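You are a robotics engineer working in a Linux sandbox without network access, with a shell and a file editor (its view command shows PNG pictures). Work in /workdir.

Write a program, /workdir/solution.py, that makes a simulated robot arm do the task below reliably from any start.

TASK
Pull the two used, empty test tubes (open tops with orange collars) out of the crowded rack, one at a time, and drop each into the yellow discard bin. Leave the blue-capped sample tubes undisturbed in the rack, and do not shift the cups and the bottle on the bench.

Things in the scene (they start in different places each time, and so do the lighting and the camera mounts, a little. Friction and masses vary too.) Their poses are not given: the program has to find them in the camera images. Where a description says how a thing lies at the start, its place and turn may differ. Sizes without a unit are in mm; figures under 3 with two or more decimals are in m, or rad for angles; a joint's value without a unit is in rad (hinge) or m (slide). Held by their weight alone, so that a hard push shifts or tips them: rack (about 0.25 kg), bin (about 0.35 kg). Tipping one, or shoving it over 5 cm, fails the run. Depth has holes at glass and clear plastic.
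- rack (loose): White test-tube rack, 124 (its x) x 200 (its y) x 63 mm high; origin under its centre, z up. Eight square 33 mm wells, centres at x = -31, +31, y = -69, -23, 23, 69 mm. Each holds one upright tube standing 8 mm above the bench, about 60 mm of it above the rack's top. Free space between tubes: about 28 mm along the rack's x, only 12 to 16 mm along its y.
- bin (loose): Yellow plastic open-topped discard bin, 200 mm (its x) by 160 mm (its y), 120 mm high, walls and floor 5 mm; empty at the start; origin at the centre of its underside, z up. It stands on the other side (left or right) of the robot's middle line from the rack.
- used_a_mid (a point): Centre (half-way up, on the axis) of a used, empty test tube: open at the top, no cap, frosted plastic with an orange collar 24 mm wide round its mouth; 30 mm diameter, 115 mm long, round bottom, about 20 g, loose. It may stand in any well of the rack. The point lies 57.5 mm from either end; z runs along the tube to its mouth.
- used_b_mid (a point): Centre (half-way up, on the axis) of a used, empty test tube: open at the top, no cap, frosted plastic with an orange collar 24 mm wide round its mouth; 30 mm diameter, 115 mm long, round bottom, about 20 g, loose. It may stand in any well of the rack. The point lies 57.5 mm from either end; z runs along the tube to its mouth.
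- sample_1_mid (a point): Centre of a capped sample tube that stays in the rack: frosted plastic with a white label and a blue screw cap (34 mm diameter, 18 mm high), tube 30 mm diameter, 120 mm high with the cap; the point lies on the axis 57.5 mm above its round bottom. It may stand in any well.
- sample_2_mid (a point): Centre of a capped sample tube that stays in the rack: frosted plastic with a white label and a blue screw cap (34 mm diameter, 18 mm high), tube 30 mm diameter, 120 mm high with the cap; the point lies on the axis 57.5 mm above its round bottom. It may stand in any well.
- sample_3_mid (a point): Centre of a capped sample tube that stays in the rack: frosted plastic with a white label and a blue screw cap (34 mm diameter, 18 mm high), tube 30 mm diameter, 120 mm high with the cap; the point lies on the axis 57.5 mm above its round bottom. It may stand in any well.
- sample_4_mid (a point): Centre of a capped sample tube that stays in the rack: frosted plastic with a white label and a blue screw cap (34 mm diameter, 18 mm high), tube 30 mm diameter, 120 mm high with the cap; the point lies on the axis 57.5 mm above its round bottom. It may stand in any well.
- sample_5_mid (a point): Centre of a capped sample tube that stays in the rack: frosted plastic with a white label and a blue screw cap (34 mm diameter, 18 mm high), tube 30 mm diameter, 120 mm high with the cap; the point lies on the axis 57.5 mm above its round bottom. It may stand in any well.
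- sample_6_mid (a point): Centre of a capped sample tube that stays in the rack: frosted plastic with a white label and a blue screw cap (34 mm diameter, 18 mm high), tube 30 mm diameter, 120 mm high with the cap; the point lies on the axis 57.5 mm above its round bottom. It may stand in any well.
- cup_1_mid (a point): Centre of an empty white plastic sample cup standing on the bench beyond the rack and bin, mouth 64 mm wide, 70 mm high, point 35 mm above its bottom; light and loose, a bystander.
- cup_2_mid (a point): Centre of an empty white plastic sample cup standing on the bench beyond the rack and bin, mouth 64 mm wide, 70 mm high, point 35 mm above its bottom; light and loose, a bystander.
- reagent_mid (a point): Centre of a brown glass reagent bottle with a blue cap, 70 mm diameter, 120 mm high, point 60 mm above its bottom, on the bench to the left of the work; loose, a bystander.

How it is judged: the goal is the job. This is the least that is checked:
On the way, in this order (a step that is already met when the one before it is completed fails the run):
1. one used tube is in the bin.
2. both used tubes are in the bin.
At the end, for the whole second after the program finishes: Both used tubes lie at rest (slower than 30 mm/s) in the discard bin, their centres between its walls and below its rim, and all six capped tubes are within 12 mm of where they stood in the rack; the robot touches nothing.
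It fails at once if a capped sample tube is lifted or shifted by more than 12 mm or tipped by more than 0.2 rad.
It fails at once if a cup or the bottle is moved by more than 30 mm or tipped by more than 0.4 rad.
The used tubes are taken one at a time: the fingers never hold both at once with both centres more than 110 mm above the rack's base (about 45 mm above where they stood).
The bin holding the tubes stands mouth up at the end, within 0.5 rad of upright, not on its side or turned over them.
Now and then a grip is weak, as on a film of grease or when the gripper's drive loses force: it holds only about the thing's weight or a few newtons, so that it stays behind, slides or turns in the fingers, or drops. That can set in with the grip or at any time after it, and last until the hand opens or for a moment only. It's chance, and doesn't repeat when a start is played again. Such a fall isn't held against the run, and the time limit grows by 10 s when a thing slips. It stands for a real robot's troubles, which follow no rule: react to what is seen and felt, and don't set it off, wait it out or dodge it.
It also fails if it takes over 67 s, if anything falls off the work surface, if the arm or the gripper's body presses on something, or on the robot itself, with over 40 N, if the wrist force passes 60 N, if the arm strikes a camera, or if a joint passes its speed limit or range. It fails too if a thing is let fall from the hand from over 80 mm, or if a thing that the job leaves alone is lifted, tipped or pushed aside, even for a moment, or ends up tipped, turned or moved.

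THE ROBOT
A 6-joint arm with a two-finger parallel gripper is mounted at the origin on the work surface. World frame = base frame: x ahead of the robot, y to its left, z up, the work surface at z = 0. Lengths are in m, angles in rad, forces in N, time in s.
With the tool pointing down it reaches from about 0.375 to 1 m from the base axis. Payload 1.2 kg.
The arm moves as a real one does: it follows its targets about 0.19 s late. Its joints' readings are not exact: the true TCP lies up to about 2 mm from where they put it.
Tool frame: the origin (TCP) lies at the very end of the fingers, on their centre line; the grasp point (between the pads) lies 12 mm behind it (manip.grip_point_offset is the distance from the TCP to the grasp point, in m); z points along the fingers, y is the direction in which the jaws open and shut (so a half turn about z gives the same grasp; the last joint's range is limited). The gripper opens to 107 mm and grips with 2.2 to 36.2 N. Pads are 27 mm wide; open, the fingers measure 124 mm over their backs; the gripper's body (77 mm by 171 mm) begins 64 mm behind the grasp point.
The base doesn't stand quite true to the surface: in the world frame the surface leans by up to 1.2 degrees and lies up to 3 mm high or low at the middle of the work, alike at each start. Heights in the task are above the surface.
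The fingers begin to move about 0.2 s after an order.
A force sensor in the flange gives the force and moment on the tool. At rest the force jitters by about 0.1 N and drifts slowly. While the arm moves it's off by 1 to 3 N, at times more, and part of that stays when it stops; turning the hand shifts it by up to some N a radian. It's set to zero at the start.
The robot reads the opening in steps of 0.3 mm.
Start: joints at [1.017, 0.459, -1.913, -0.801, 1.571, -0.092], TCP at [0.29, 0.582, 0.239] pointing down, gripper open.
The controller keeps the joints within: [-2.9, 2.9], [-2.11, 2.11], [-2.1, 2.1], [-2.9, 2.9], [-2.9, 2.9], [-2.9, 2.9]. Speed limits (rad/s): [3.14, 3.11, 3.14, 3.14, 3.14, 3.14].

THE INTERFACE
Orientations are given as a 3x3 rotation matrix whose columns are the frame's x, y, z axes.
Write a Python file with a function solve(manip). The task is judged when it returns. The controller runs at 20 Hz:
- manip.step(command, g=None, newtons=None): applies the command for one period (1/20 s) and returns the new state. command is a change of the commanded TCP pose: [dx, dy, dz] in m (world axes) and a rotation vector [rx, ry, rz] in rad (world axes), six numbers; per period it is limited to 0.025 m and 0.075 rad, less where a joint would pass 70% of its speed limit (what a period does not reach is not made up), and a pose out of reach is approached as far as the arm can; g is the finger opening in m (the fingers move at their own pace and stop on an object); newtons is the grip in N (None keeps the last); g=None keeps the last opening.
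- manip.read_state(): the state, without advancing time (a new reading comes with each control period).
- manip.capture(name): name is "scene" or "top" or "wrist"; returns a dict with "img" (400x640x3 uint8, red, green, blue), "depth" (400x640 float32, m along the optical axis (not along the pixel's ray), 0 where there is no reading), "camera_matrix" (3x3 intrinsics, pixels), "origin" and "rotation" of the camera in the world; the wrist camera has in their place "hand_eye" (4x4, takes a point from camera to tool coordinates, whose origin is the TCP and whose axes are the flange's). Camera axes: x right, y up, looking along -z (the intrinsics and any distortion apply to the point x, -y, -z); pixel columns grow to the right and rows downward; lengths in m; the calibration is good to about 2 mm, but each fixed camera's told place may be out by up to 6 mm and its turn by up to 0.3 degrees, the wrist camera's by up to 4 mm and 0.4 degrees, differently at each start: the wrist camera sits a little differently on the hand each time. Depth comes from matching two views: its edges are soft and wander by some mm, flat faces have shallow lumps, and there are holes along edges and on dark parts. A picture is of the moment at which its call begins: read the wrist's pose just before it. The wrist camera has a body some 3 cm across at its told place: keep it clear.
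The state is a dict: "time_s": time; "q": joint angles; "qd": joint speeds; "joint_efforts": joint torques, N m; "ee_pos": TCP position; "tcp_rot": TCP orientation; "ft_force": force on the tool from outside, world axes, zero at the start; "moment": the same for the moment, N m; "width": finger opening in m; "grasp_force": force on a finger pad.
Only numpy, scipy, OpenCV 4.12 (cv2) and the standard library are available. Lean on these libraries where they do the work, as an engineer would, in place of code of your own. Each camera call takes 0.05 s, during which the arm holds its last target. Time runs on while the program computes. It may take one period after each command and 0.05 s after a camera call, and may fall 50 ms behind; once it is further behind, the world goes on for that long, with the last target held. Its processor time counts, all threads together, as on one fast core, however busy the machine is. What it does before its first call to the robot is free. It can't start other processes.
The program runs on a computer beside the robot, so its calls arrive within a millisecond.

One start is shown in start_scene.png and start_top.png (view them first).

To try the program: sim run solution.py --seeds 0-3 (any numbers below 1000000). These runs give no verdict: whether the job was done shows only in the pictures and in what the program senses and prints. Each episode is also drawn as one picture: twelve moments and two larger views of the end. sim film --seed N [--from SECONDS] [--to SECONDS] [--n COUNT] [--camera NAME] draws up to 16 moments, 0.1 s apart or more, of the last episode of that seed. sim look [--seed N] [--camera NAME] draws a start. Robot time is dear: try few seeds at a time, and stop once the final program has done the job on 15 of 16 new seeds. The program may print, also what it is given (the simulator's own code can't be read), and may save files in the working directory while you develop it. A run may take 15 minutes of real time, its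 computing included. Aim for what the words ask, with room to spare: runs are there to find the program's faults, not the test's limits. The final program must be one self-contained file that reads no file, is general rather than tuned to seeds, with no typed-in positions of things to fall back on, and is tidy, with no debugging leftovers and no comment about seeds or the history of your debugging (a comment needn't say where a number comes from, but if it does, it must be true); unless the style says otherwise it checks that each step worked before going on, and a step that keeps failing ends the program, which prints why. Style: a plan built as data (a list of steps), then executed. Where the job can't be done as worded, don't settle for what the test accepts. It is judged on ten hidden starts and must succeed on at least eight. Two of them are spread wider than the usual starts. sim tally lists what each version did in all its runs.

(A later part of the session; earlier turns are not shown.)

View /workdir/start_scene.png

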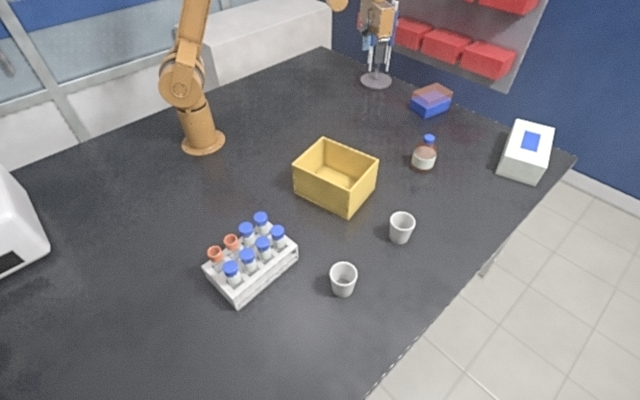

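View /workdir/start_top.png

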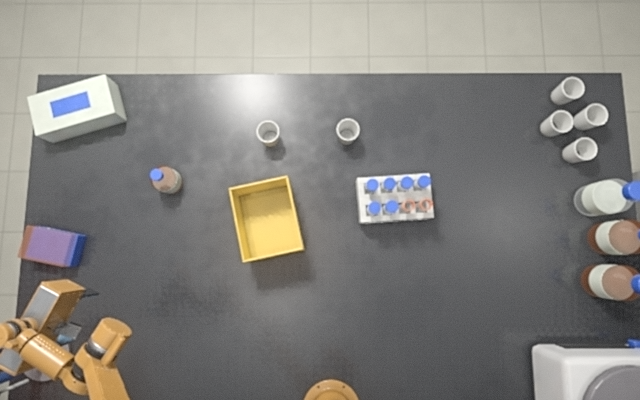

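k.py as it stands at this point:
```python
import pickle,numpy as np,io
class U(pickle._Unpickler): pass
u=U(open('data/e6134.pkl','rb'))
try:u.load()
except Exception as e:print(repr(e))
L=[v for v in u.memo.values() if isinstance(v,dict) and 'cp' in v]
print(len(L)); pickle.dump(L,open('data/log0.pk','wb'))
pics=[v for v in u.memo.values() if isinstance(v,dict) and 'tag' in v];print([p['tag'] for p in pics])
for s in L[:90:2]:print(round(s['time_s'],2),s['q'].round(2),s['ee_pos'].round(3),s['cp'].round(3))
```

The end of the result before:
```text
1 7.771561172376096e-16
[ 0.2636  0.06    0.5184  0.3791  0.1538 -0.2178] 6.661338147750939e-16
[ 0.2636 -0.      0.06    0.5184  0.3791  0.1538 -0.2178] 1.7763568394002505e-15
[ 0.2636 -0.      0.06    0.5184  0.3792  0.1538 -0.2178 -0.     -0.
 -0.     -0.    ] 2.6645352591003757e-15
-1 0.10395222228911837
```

```bash
cd /workdir; cat > k.py <<'E'
import pickle,numpy as np,cv2
class U(pickle._Unpickler): pass
u=U(open('data/e6134.pkl','rb'))
try:u.load()
except Exception as e:print(repr(e))
pics=[v for v in u.memo.values() if isinstance(v,dict) and 'tag' in v and 'wrist' in v]
pickle.dump([dict(tag=p['tag'],s=p['s'],wrist=p['wrist']) for p in pics],open('data/w0.pk','wb'))
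rows=[]
for p in [pics[i] for i in(0,1,3)]:
    dep=p['wrist']['depth'];dv=cv2.applyColorMap(np.clip((.45-dep)/0.4*255,0,255).astype('uint8'),cv2.COLORMAP_JET); dv[dep==0]=0
    rows.append(np.hstack([p['wrist']['img'][...,::-1],dv]));print(dep[dep>0].min())
cv2.imwrite('a.png',np.vstack(rows))
L=pickle.load(open('data/log0.pk','rb'))
for s in L:
    if 17.5<s['time_s']<19.2: print(round(s['time_s'],2),s['width'],s['grasp_force'])
E
python3 k.py; rm data/e6134.pkl
```

View /workdir/a.png

```text
EOFError()
0.068521336
0.068547994
0.06827055
17.65 0.050112000000000004 0.0
17.7 0.050112000000000004 0.0
17.75 0.050112000000000004 0.0
17.8 0.050112000000000004 0.0
17.85 0.045504 0.0
17.9 0.037152 0.0
17.95 0.027360000000000002 0.0
18.0 0.016992 0.0
18.05 0.0072 0.0
18.1 0.002592 0.0
18.15 0.000864 0.0
18.2 0.000576 0.0
18.25 0.000576 0.0
18.3 0.000576 0.0
18.35 0.000576 0.0
18.4 0.000576 0.0
18.45 0.000576 0.0
18.5 0.000576 0.0
18.55 0.000576 0.0
18.6 0.000576 0.0
18.65 0.000576 0.0
18.7 0.000576 0.0
18.75 0.000576 0.0
18.8 0.000576 0.0
18.85 0.000576 0.0
18.9 0.000576 0.0
18.95 0.000576 0.0
19.0 0.000576 0.0
19.05 0.000576 0.0
19.1 0.000576 0.0
```

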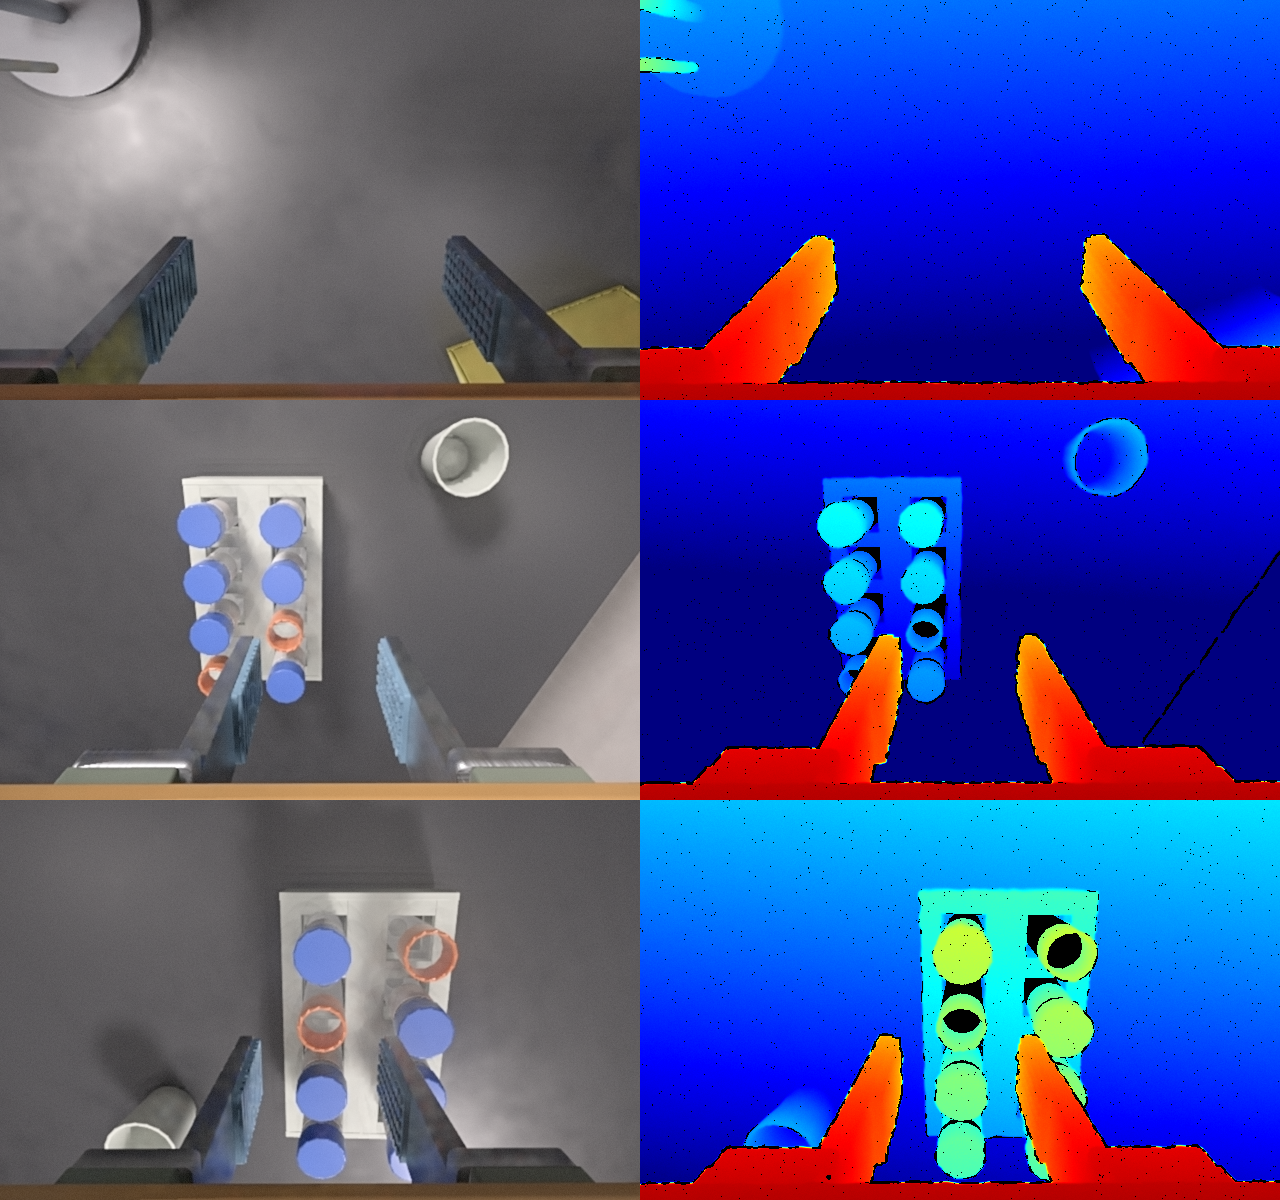

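```bash
cd /workdir; cat > f.py <<'E'
import pickle,numpy as np,cv2,glob
def tool(c):
    K=c['camera_matrix'];d=c['depth'];v,u=np.indices(d.shape);T=c['hand_eye']
    r=np.stack([(u-K[0,2])/K[0,0],-(v-K[1,2])/K[1,1],-np.ones(d.shape)],-1)
    return (r*d[...,None])@T[:3,:3].T+T[:3,3]
im=np.full((900,1800,3),255,'u1')
ws=[(pickle.load(open(f,'rb'))) for f in sorted(glob.glob('data/p*.pkl'))]+pickle.load(open('data/w0.pk','rb'))
for k,p in enumerate(ws):
    c=p['wrist'];P=tool(c);m=(c['depth']>0)&(P[...,2]<.012);
    me=cv2.erode(m.astype('u1'),np.ones((5,5)))>0
    Q=P[me]*1000;w=p['s']['width']*1000
    out=[]
    for sg in(-1,1):
        F=Q[(Q[:,1]*sg>0)&(Q[:,2]>-40)]
        if len(F)<50:continue
        inner=F[(F[:,2]>-25)&(F[:,2]<-5)&(abs(F[:,0])<6)]
        front=F[(F[:,2]>-35)&(F[:,2]<-15)]
        out+=[np.median(inner[:,1])-sg*w/2 if len(inner) else np.nan,np.percentile(front[:,0],95),np.percentile(F[:,2],99)]
    print(k,p.get('tag'),round(w,1),np.round(out,1))
    if k in(0,7):
        col=(255,0,0) if k==0 else (0,0,255)
        Q=P[m]*1000
        for x,y,z in Q[::2]:
            cv2.circle(im,(int(500+y*5),int(600+z*5)),0,col);cv2.circle(im,(int(1300+x*5),int(600+z*5)),0,col)
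for g in range(-100,101,10):
    cv2.line(im,(0,600+g*5),(1800,600+g*5),(200,200,200) if g else (0,0,0));cv2.line(im,(500+g*5,0),(500+g*5,900),(200,200,200)if g else (0,0,0));cv2.line(im,(1300+g*3//3*5,0),(1300+g*5,900),(200,200,200)if g else (0,0,0))
cv2.imwrite('a.png',im[:700])
E
python3 f.py
```

View /workdir/a.png

```text
0 None 106.8 [ 1.2 10.7 -4.8  0.9 10.3 -4.6]
1 None 106.8 [ 1.7 11.1 -6.9  1.5 11.5 -6.1]
2 None 106.8 [ 0.5 13.5 -6.5  0.5 13.6 -5.8]
3 None 106.8 [-2.5 11.7 -5.1 -2.2 11.7 -4.8]
4 None 106.8 [ 1.2 16.1 -3.7  1.2 15.8 -3.6]
5 None 106.8 [ 0.6 14.  -2.6  0.2 14.4 -2. ]
6 start 106.8 [-2.5 11.6 -5.1 -2.2 11.5 -4.9]
7 rack 50.1 [-2.4 11.7 -5.1 -2.6 11.7 -5.3]
8 hover 50.1 [-2.3 11.8 -5.  -2.5 11.8 -5. ]
9 hover180 50.1 [-2.3 11.7 -4.9 -2.4 11.8 -4.9]
10 down 50.1 [-2.3 11.7  8.  -2.6 11.7  8. ]
11 grip 0.6 [ nan 11.7  8.4  nan 11.8  6. ]
12 lift 0.6 [ nan 11.7 -4.8  nan 11.9 -4.8]
13 overbin 0.6 [ nan 11.7 -5.2  nan 11.9 -4.9]
14 inbin 0.6 [ nan 11.8 -4.3  nan 11.9 -4.1]
15 open 59.9 [-2.3 11.8 -5.6 -2.4 11.7 -5.3]
16 after 59.9 [-2.4 11.7 -5.6 -2.6 11.7 -6. ]
17 closed 0.6 [ nan 11.9 -5.8  nan 11.9 -4.9]
```

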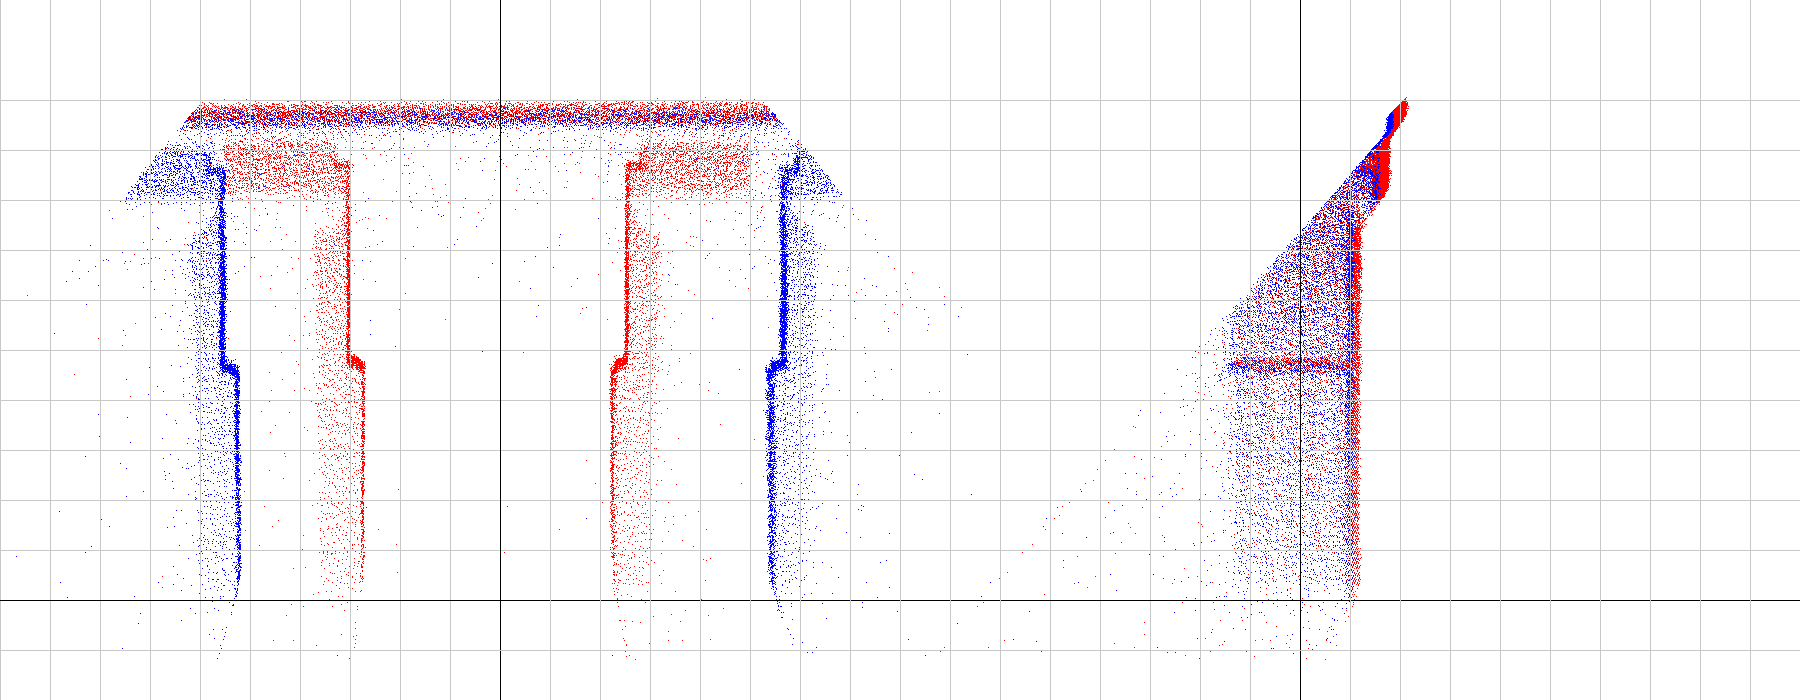

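```bash
cd /workdir; cat > explore2.py <<'E'
exec(open('/workdir/explore.py').read().split('def solve')[0])
SH,SIDE,UP,FORE,WR,TOOL=.2636,.06,.5184,.3792,.1538,.2178
DOWN=np.diag([1.,-1,-1])
def fk(q):
    q=np.atleast_2d(q);a=q[:,1]-q[:,2];ph=a+q[:,3]-np.pi/2
    base=Rot.from_euler('z',q[:,:1])
    R=(base*Rot.from_euler('YXZ',np.c_[ph,q[:,4]-np.pi/2,-q[:,5]])).as_matrix()@DOWN
    w=np.c_[UP*np.sin(q[:,1])+FORE*np.sin(a)+WR*np.cos(ph),np.full(len(q),SIDE),SH+UP*np.cos(q[:,1])+FORE*np.cos(a)-WR*np.sin(ph)]
    return base.apply(w)+TOOL*R[:,:,2],R
def wrap(a):return (a+np.pi)%(2*np.pi)-np.pi
def ik(p,R,b):
    w=p-TOOL*R[:,2];r=np.sqrt(w[0]**2+w[1]**2-SIDE**2);q1=np.arctan2(w[1],w[0])-np.arctan2(SIDE,r)
    ph,be,ga=Rot.from_matrix(Rot.from_euler('z',-q1).as_matrix()@R@DOWN).as_euler('YXZ')
    if b<0:ph+=np.pi;ga+=np.pi
    x=r-WR*np.cos(ph);z=w[2]-SH+WR*np.sin(ph)
    q3=-np.arccos((x*x+z*z-UP**2-FORE**2)/(2*UP*FORE))
    q2=np.arctan2(x,z)+np.arctan2(FORE*np.sin(q3),UP+FORE*np.cos(q3))
    return np.array([q1,q2,q3,wrap(ph+np.pi/2-q2+q3),b*(be+np.pi/2),wrap(-ga)])
def solve(m):
    log=[];s=m.read_state();C=dict(q=s['q'].copy());tag=int(time.time())%100000
    def step(c,g=None,n=None):
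        s=m.step(c,g,n);log.append(dict(s,cq=C['q'].copy()));return s
    def wait(t,g=None,n=None):
        for i in range(int(t*20)):step(np.zeros(6),g,n)
    def follow(Q,v,g=None):
        p,R=fk(Q);r=Rot.from_matrix(R)
        dt=np.max([np.linalg.norm(np.diff(p,axis=0),axis=1)/v,(r[1:]*r[:-1].inv()).magnitude()/1.35,abs(np.diff(Q,axis=0)).max(1)/1.8],0)+1e-9
        T=np.r_[0,np.cumsum(dt)];n=int(T[-1]*20)+1;k=np.convolve(np.ones(n),np.hanning(10));u=np.r_[0,np.cumsum(k)]/k.sum()*T[-1]
        Q=np.stack([np.interp(u,T,c) for c in Q.T],1);p,R=fk(Q);r=Rot.from_matrix(R)
        for d,q in zip(np.c_[np.diff(p,axis=0),(r[1:]*r[:-1].inv()).as_rotvec()],Q[1:]):
            C['q']=q;step(d,g)
        wait(.5);s=log[-1];print('t',s['time_s'],'qerr',(s['q']-C['q']).round(4),s['q'].round(2),s['ft_force'].round(2),'minz',p[:,2].min().round(3))
        if abs(s['q']-C['q']).max()>.003: C['q']=s['q'].copy();return False
        return True
    def swing(q,bump=0,g=None):
        for i in range(3):
            u=np.linspace(0,1,60);Q=C['q']+u[:,None]*(q-C['q']);Q[:,1]-=bump*np.sin(np.pi*u);bump=0
            if follow(Q,.45,g):return
        raise Exception('off')
    def line(p,R,v):
        p0=fk(C['q'])[0][0];follow(np.array([ik(p0+(np.array(p)-p0)*u,R,np.sign(C['q'][4])) for u in np.linspace(0,1,20)]),v)
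    N=[0]
    def snap(t):
        s=m.read_state();d=dict(tag=t,s=s,wrist=m.capture('wrist'),top=m.capture('top'),scene=m.capture('scene'));pickle.dump(d,open('data/x_%02d_%s.pk'%(N[0],t),'wb'));N[0]+=1;return d
    try:
        d=snap('start')
        co,yaw,t,used,rect,e=survey(d['top']);print(co,yaw,t,used,rect,e)
        def down(a):return np.array([[np.cos(a),np.sin(a),0],[np.sin(a),-np.cos(a),0],[0,0,-1]])
        R=down(yaw-np.pi/2);b=-1
        swing(ik(np.r_[used[0],.24],R,b),.15,g=.05);snap('rack')
        line([*used[0],.16],R,.2);d=snap('hover')
        c=d['wrist'];s=d['s'];T=c['hand_eye'];c=dict(c,origin=s['ee_pos']+s['tcp_rot']@T[:3,3],rotation=s['tcp_rot']@T[:3,:3]);P,_=cloud(c)
        hsv=cv2.cvtColor(c['img'],cv2.COLOR_RGB2HSV);k=(hsv[...,0]<13)&(hsv[...,1]>90)&(np.linalg.norm(P-np.r_[used[0],.115],axis=2)<.035)
        xy=np.array(cv2.minEnclosingCircle(P[k][:,:2].astype('f4'))[0]);print(xy,used[0])
        line([*xy,.16],R,.1);line([*xy,.083],R,.1);snap('down')
        wait(1,0.0,15);snap('grip');print(log[-1])
        line([*xy,.25],R,.15);snap('lift')
        swing(ik(np.r_[rect[0],.25],R,b));snap('overbin')
        line([*rect[0],.095],R,.15);snap('inbin')
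        wait(.6,.06);snap('open')
        line([*rect[0],.25],R,.2)
        for i in range(5):snap('after');wait(.5)
    finally:pickle.dump(log,open('data/log1.pk','wb'))
E
sim run explore2.py --seeds 5
```

```text
seed 5: ran (23.95 s)
  peaks (forces smoothed over 0.04 s; joint_speed as a share of its limit): {'wrist_N': 1.36, 'joint_speed': 0.32}
  printed:
    [-0.00916658  0.00469701  0.00872678] 0.0 [ 0.47436928 -0.18190187] [[ 0.44336928 -0.15890187]
     [ 0.50536928 -0.25090187]] ((0.632379949092865, 0.09341289103031158), (0.16342101991176605, 0.20471924543380737), 74.79058074951172) 0.0022889204318272236
    t 4.9 qerr [ 0.0013 -0.0006  0.0003 -0.0001  0.0006  0.0006] [-0.47  0.65 -1.54  2.52 -1.57 -2.04] [ 3.01 -4.42 -0.08] minz 0.233
    t 6.45 qerr [ 0.0005 -0.0008  0.0004  0.0003  0.0006  0.0006] [-0.47  0.74 -1.61  2.36 -1.57 -2.04] [ 2.83 -4.42  0.  ] minz 0.16
    [ 0.44312233 -0.15626498] [ 0.44336928 -0.15890187]
    t 7.6 qerr [ 0.0005 -0.      0.0003  0.0002  0.0005  0.0005] [-0.47  0.74 -1.61  2.36 -1.57 -2.04] [ 2.67 -4.65 -0.34] minz 0.16
    t 9.35 qerr [ 0.0006 -0.0005  0.0002  0.0002  0.0006  0.0005] [-0.47  0.86 -1.64  2.22 -1.57 -2.04] [ 2.94 -4.29  0.58] minz 0.083
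    {'time_s': 10.5, 'q': array([-0.46651396,  0.85557134, -1.63925306,  2.21732139, -1.57023822,
           -2.03728274]), 'qd': array([ 3.73491652e-04, -2.21350580e-04, -7.18901739e-04, -1.08183516e-03,
           -4.46479673e-04,  1.20719172e-05]), 'joint_efforts': array([  0.65613716, -22.39334871,   2.84794351,   1.70265709,
            -0.0347393 ,   0.07174784]), 'ee_pos': array([ 0.44321309, -0.15619912,  0.08313763]), 'tcp_rot': array([[-2.76055353e-05, -9.99999999e-01, -3.38216335e-05],
           [-9.99999815e-01,  2.76260888e-05, -6.07852484e-04],
           [ 6.07853418e-04,  3.38048471e-05, -9.99999815e-01]]), 'ft_force': array([ 2.81217493, -4.19743189,  0.40462206]), 'moment': array([-0.28349924, -0.1777506 , -0.21263263]), 'grasp_force': 14.958315995754674, 'width': 0.029664, 'cq': array([-0.46707441,  0.85573449, -1.63944548,  2.21720901, -1.57079633,
           -2.03787074])}
    t 12.75 qerr [0.0006 0.0004 0.0003 0.0002 0.0006 0.0006] [-0.47  0.63 -1.54  2.54 -1.57 -2.04] [ 2.63 -4.41 -0.45] minz 0.083
    t 14.6 qerr [-0.0011 -0.0006  0.0007  0.0007  0.0007  0.0003] [ 0.05  0.95 -0.87  2.89 -1.57 -1.52] [ 2.46 -4.45 -0.56] minz 0.25
    t 16.75 qerr [ 0.0004 -0.0003  0.0009  0.0008  0.0006  0.0004] [ 0.05  1.1  -0.99  2.62 -1.57 -1.52] [ 2.63 -4.52  0.11] minz 0.095
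    t 19.4 qerr [0.0004 0.0009 0.0009 0.0007 0.0006 0.0004] [ 0.05  0.96 -0.87  2.89 -1.57 -1.52] [ 2.49 -4.32 -0.06] minz 0.095
seed 5 drawn, picture: /workdir/pics/film_8_5.png
1 run
```

View /workdir/pics/film_8_5.png

```bash
cd /workdir; cat > k3.py <<'E'
import pickle,numpy as np,cv2,glob
rows=[]
for f in sorted(glob.glob('data/x_*'))[2:11]:
    p=pickle.load(open(f,'rb'))
    dep=p['wrist']['depth'];dv=cv2.applyColorMap(np.clip((.45-dep)/0.4*255,0,255).astype('uint8'),cv2.COLORMAP_JET); dv[dep==0]=0
    rows.append(np.hstack([p['wrist']['img'][...,::-1],dv])[:,:])
cv2.imwrite('a.png',cv2.resize(np.vstack([np.hstack([rows[i],rows[j]]) for i,j in((0,1),(2,3),(4,5),(6,8))]),None,fx=.75,fy=.75,interpolation=cv2.INTER_AREA))
L=pickle.load(open('data/log1.pk','rb'))
for s in L:
    if 9.5<s['time_s']<12 or 15<s['time_s']<17.8: print(round(s['time_s'],2),round(s['width'],4),round(s['grasp_force'],2),s['ft_force'].round(2),s['ee_pos'][2].round(4))
E
python3 k3.py; sim film --seed 5 --from 0.5 --to 4.8 --n 12
```

View /workdir/a.png

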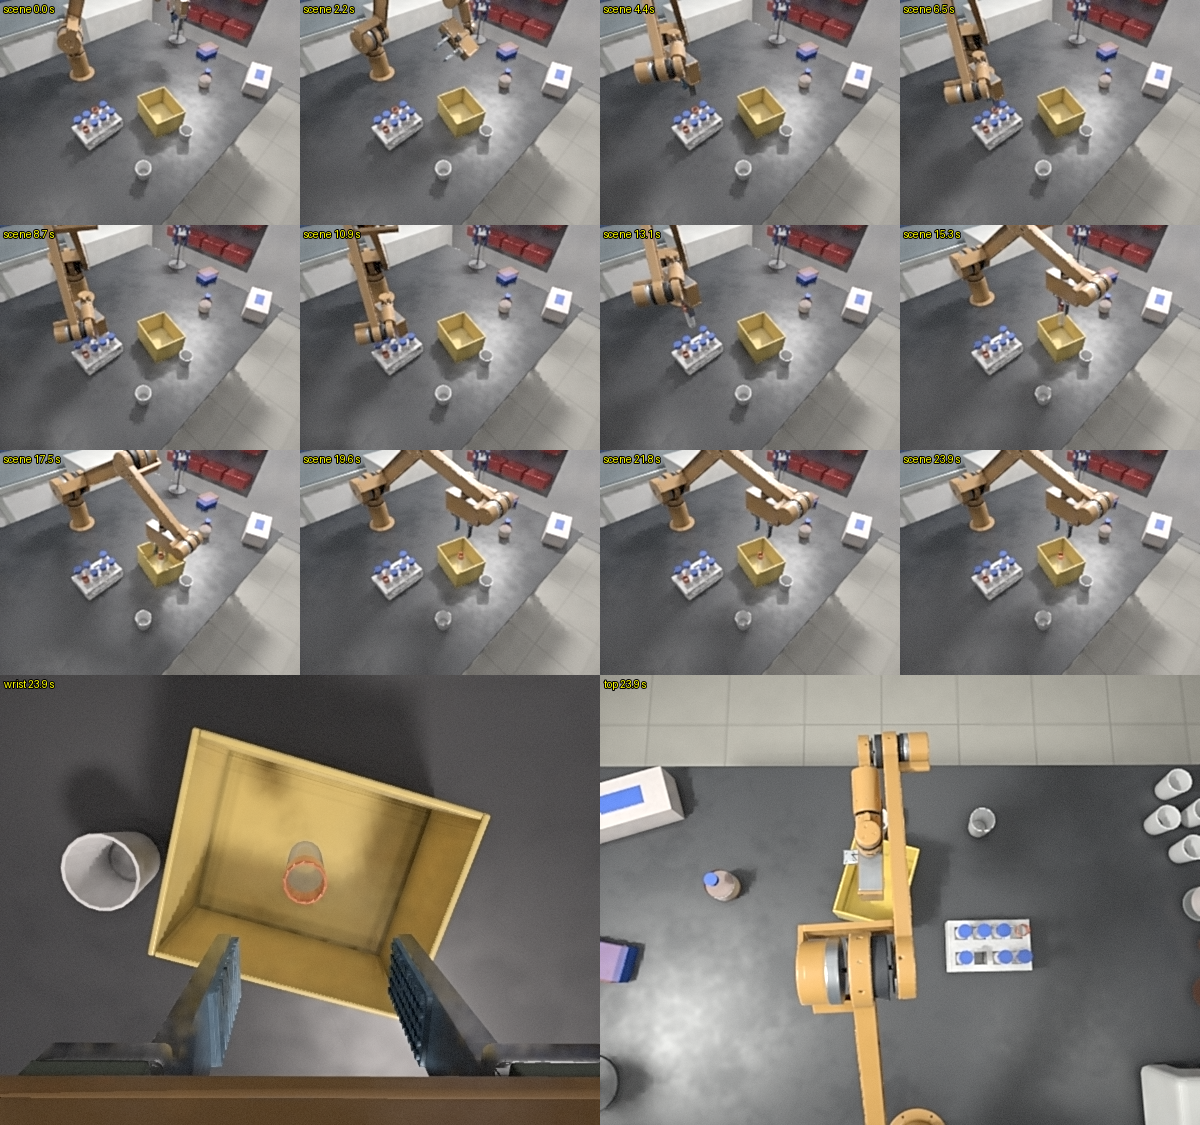

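```text
9.55 0.0501 0.0 [ 2.62 -4.28  0.36] 0.0832
9.6 0.0501 0.0 [ 2.99 -4.59  0.53] 0.0832
9.65 0.0501 0.0 [ 2.89 -4.52  0.61] 0.0832
9.7 0.0501 0.0 [ 2.81 -4.4   0.32] 0.0832
9.75 0.0455 0.0 [ 2.59 -4.52  0.3 ] 0.0831
9.8 0.0372 0.0 [ 2.78 -4.41  0.51] 0.0831
9.85 0.0297 14.97 [ 2.97 -4.33  0.37] 0.0831
9.9 0.0297 14.96 [ 2.69 -4.25  0.45] 0.0831
9.95 0.0297 14.96 [ 2.89 -4.52  0.43] 0.0831
10.0 0.0297 14.96 [ 2.69 -4.37  0.38] 0.0831
10.05 0.0297 14.96 [ 2.79 -4.38  0.36] 0.0831
10.1 0.0297 14.96 [ 2.73 -4.29  0.35] 0.0831
10.15 0.0297 14.96 [ 2.78 -4.35  0.34] 0.0831
10.2 0.0297 14.96 [ 2.77 -4.52  0.14] 0.0831
10.25 0.0297 14.96 [ 2.79 -4.48  0.39] 0.0831
10.3 0.0297 14.96 [ 2.77 -4.51  0.14] 0.0831
10.35 0.0297 14.96 [ 2.71 -4.29  0.4 ] 0.0831
10.4 0.0297 14.96 [ 2.73 -4.42  0.21] 0.0831
10.45 0.0297 14.96 [ 2.87 -4.36  0.29] 0.0831
10.5 0.0297 14.96 [ 2.81 -4.2   0.4 ] 0.0831
10.7 0.0297 14.96 [ 2.65 -4.57  0.43] 0.0831
10.75 0.0297 14.96 [ 2.74 -4.51  0.45] 0.0831
10.8 0.0297 14.96 [ 2.75 -4.52  0.34] 0.0831
10.85 0.0297 14.96 [ 2.91 -4.37  0.45] 0.0831
10.9 0.0297 14.96 [ 2.62 -4.48 -0.02] 0.0832
10.95 0.0297 14.96 [ 3.44 -4.18 -0.29] 0.0837
11.0 0.0297 14.97 [ 3.96 -4.24 -0.93] 0.0853
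11.05 0.0297 14.97 [ 4.14 -3.98 -0.45] 0.0884
11.1 0.0297 14.96 [ 3.49 -3.82 -1.25] 0.0931
11.15 0.0297 14.96 [ 3.49 -4.01 -1.08] 0.0989
11.2 0.0297 14.96 [ 3.06 -4.35 -0.44] 0.1055
11.25 0.0297 14.96 [ 2.63 -3.54 -0.52] 0.1126
11.3 0.0297 14.96 [ 2.26 -3.23 -0.92] 0.1198
11.35 0.0297 14.96 [ 3.17 -4.34 -0.52] 0.1271
11.4 0.0297 14.96 [ 2.4  -4.04 -0.97] 0.1343
11.45 0.0297 14.96 [ 1.91 -4.04 -0.03] 0.1415
11.5 0.0297 14.96 [ 2.29 -3.58 -0.83] 0.1486
11.55 0.0297 14.96 [ 2.74 -4.74  0.01] 0.1558
11.6 0.0297 14.96 [ 2.67 -3.23 -0.1 ] 0.163
11.65 0.0297 14.96 [ 3.59 -4.18  0.23] 0.1702
11.7 0.0297 14.96 [ 2.72 -4.18  0.46] 0.1774
11.75 0.0297 14.96 [ 1.97 -4.91 -1.59] 0.1846
11.8 0.0297 14.96 [ 1.85 -5.03 -0.34] 0.1918
11.85 0.0297 14.96 [ 2.92 -5.06  0.41] 0.1991
11.9 0.0297 14.96 [ 2.71 -5.43 -0.52] 0.2063
11.95 0.0297 14.96 [ 2.54 -4.54 -0.46] 0.2135
15.05 0.0297 14.96 [ 2.46 -3.99  0.51] 0.2491
15.1 0.0297 14.96 [ 2.67 -3.72  0.12] 0.2471
15.15 0.0297 14.96 [ 2.97 -3.9   0.61] 0.2439
15.2 0.0297 14.96 [ 1.16 -4.43  0.47] 0.2393
15.25 0.0297 14.96 [ 1.61 -4.43  0.76] 0.2336
15.3 0.0297 14.96 [ 2.17 -5.09 -1.01] 0.2271
15.35 0.0297 14.96 [ 2.88 -4.43 -1.01] 0.22
15.4 0.0297 14.96 [ 3.1  -4.92 -0.65] 0.2128
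15.45 0.0297 14.96 [ 2.77 -4.7  -0.01] 0.2055
15.5 0.0297 14.96 [ 1.96 -4.99 -0.64] 0.1982
15.55 0.0297 14.96 [ 2.06 -3.95 -0.79] 0.1909
15.6 0.0297 14.96 [ 2.52 -3.85 -0.92] 0.1836
15.65 0.0297 14.96 [ 3.05 -5.35  0.07] 0.1763
15.7 0.0297 14.96 [ 2.94 -4.78 -1.61] 0.169
15.75 0.0297 14.96 [ 2.42 -3.89 -0.78] 0.1617
15.8 0.0297 14.96 [ 3.1  -5.13 -0.8 ] 0.1543
15.85 0.0297 14.96 [ 3.59 -5.34 -0.37] 0.147
15.9 0.0297 14.96 [ 1.79 -5.34 -0.43] 0.1396
15.95 0.0297 14.96 [ 1.96 -4.16 -0.59] 0.1323
16.0 0.0297 14.96 [ 2.64 -5.09  0.08] 0.125
16.05 0.0297 14.96 [ 2.46 -4.45 -0.41] 0.1179
16.1 0.0297 14.96 [ 2.98 -4.49  0.54] 0.1115
16.15 0.0297 14.96 [ 2.98 -5.25  0.14] 0.1059
16.2 0.0297 14.96 [ 2.74 -4.37 -1.04] 0.1017
16.25 0.0297 14.96 [ 2.65 -5.01 -0.71] 0.0988
16.3 0.0297 14.96 [ 3.15 -4.5  -0.14] 0.0971
16.35 0.0297 14.96 [ 2.74 -4.63  0.09] 0.0963
16.4 0.0297 14.96 [ 2.84 -4.73 -0.26] 0.0961
16.45 0.0297 14.96 [ 3.06 -4.52 -0.12] 0.096
16.5 0.0297 14.96 [ 3.08 -4.6  -0.04] 0.0959
16.55 0.0297 14.96 [ 2.82 -4.65 -0.07] 0.0958
16.6 0.0297 14.96 [ 3.11 -4.56 -0.12] 0.0958
16.65 0.0297 14.96 [ 2.9  -4.36  0.07] 0.0957
16.7 0.0297 14.96 [ 2.83 -4.53 -0.04] 0.0956
16.75 0.0297 14.96 [ 2.63 -4.52  0.11] 0.0955
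16.95 0.0297 14.96 [ 2.63 -4.63  0.18] 0.0952
17.0 0.0297 14.96 [ 2.83 -4.46  0.13] 0.0952
17.05 0.0297 14.96 [ 2.74 -4.65  0.14] 0.0952
17.1 0.0297 14.96 [ 2.6  -4.71  0.23] 0.0952
17.15 0.034 0.0 [ 2.92 -4.72  0.47] 0.0952
17.2 0.0426 0.0 [ 2.55 -4.62  0.51] 0.0952
17.25 0.0521 0.0 [ 2.66 -4.63  0.69] 0.0952
17.3 0.0573 0.0 [ 2.74 -4.54  0.47] 0.0952
17.35 0.059 0.0 [ 2.6  -4.58  0.3 ] 0.0952
17.4 0.0596 0.0 [ 2.5  -4.61  0.59] 0.0952
17.45 0.0599 0.0 [ 2.65 -4.61  0.38] 0.0952
17.5 0.0599 0.0 [ 2.71 -4.56  0.45] 0.0952
17.7 0.0599 0.0 [ 2.59 -4.68  0.19] 0.0952
17.75 0.0599 0.0 [ 2.81 -4.53  0.16] 0.0952
picture: /workdir/pics/part_0_5.png
```

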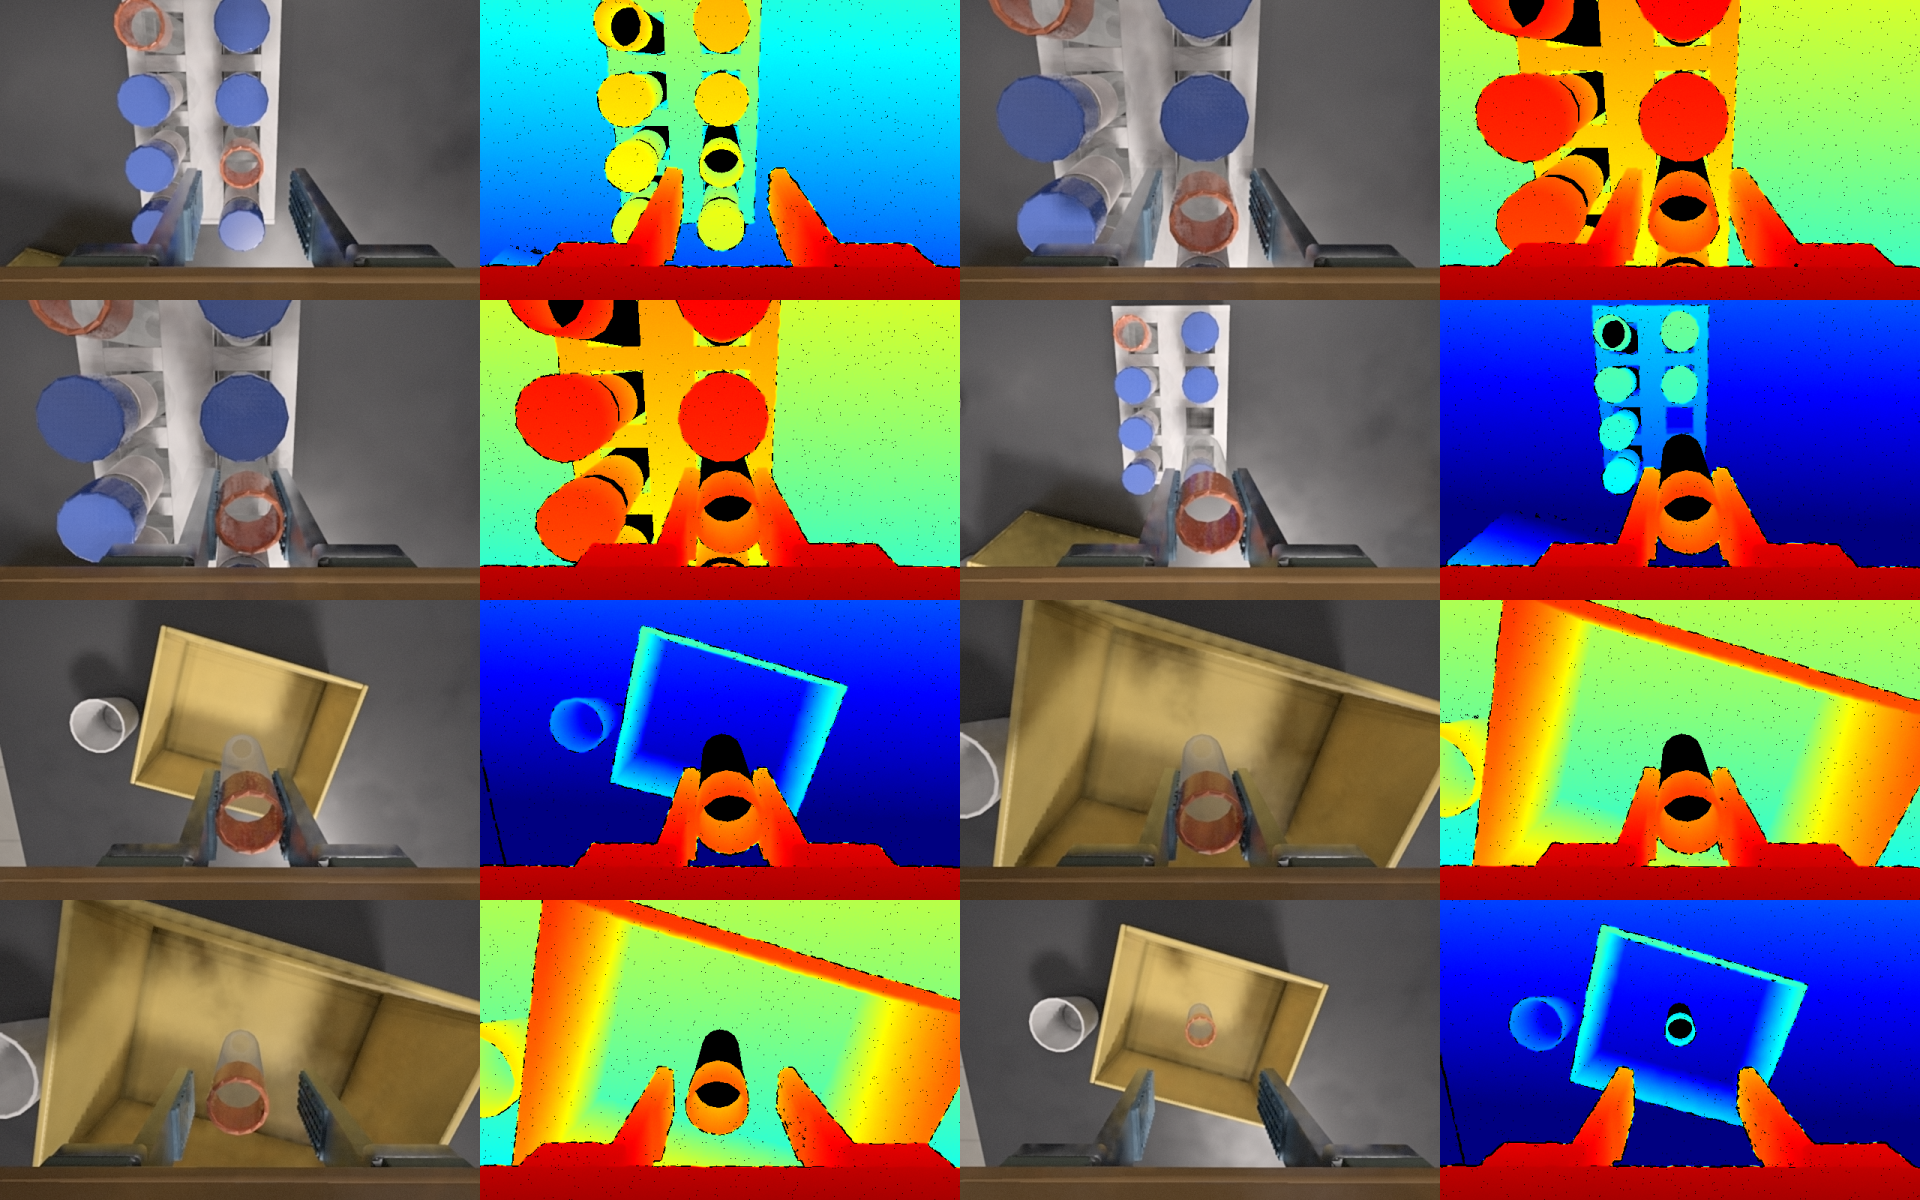

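View /workdir/pics/part_0_5.png

```bash
cd /workdir; cat > k4.py <<'E'
import pickle,numpy as np,cv2,glob
import matplotlib; matplotlib.use('agg')
E
python3 k4.py; cat > k4.py <<'E'
import pickle,numpy as np,cv2,glob
exec(open('f.py').read().split('im=')[0])
fs=sorted(glob.glob('data/x_*'))
im=np.full((1000,1500,3),255,'u1')
for j,f in enumerate([fs[2],fs[5],fs[9]]):
    p=pickle.load(open(f,'rb'));c=p['wrist'];P=tool(c)*1000;hsv=cv2.cvtColor(c['img'],cv2.COLOR_RGB2HSV)
    z0=[45,-32,135][j]
    m=(c['depth']>0)&(np.hypot(P[...,0],P[...,1])<(22 if j!=1 else 16))&(abs(P[...,2]-z0)<25)
    print(f,m.sum(),np.percentile((hsv[m].astype(int)+[20,0,0])%[180,256,256]-[20,0,0],[2,10,50,90,98],axis=0).T)
    o=m&((hsv[...,0]<15)|(hsv[...,0]>170))&(hsv[...,1]>60)
    for (x,y,z),k in zip(P[m],o[m]):
        col=(0,0,255) if k else (200,100,0)
        cv2.circle(im,(int(250+500*j+x*10),int(250+y*10)),1,col,-1);cv2.circle(im,(int(250+500*j+x*10),int(750+(z-z0)*10)),1,col,-1)
    b=(hsv[...,0]>12)&(hsv[...,0]<40)&(hsv[...,1]>60)&(P[...,2]>0)&(c['depth']>0)&~m
    if b.any():print(' bin',np.percentile(hsv[b],[.1,1,10,50,90,98],axis=0).T)
    print(' body',np.percentile(hsv[370:].reshape(-1,3),[2,50,98],axis=0).T)
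for g in range(0,1500,50):cv2.line(im,(g,0),(g,1000),(200,200,200));cv2.line(im,(0,g),(1500,g),(200,200,200))
cv2.imwrite('a.png',im)
E
python3 k4.py
```

View /workdir/a.png

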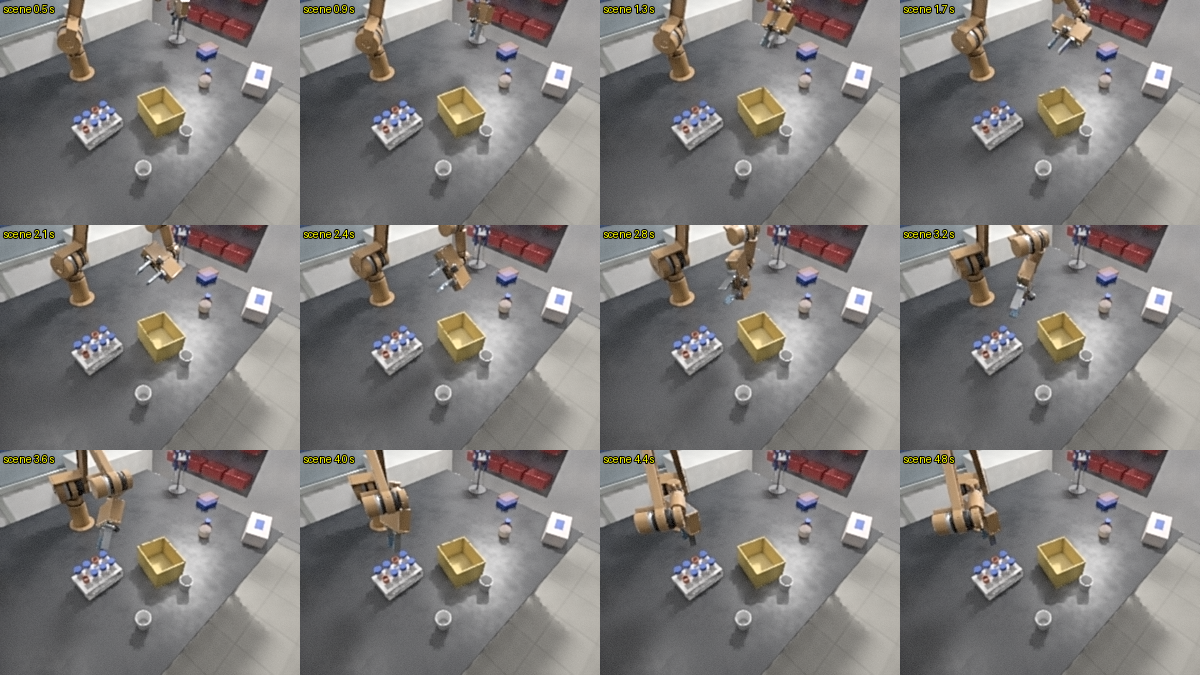

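```text
data/x_02_hover.pk 2102 [[  4.   5.   7.   8.   8.]
 [ 35.  51. 102. 128. 147.]
 [134. 145. 161. 207. 227.]]
 bin [[ 15.     15.51   17.     19.     21.     22.   ]
 [ 61.     61.     64.     75.    146.    160.   ]
 [ 19.651  26.     36.     43.     94.    101.   ]]
 body [[ 15.  16.  16.]
 [113. 140. 154.]
 [ 84.  92. 130.]]
data/x_05_lift.pk 3958 [[-12.    -2.     6.     8.   104.  ]
 [ 44.14  70.   136.   168.   180.  ]
 [ 96.   108.   125.   150.   203.  ]]
 bin [[ 15.  16.  19.  21.  22.  22.]
 [ 61.  61.  74. 138. 146. 159.]
 [ 16.  24.  39. 103. 123. 132.]]
 body [[ 15.  16.  16.]
 [111. 136. 148.]
 [ 98. 107. 150.]]
data/x_09_after.pk 710 [[ 11.    11.    13.    15.    17.  ]
 [112.   121.   138.   158.   165.  ]
 [149.   155.   178.   201.   213.82]]
 bin [[ 15.    19.    19.    20.    21.    21.  ]
 [ 63.    77.   112.   132.   161.   168.  ]
 [ 38.    54.45 120.   158.   218.   228.  ]]
 body [[ 14.  15.  16.]
 [103. 130. 149.]
 [ 82.  90. 123.]]
Traceback (most recent call last):
  File "/workdir/k4.py", line 2, in <module>
    import matplotlib; matplotlib.use('agg')
    ^^^^^^^^^^^^^^^^^
ModuleNotFoundError: No module named 'matplotlib'
```

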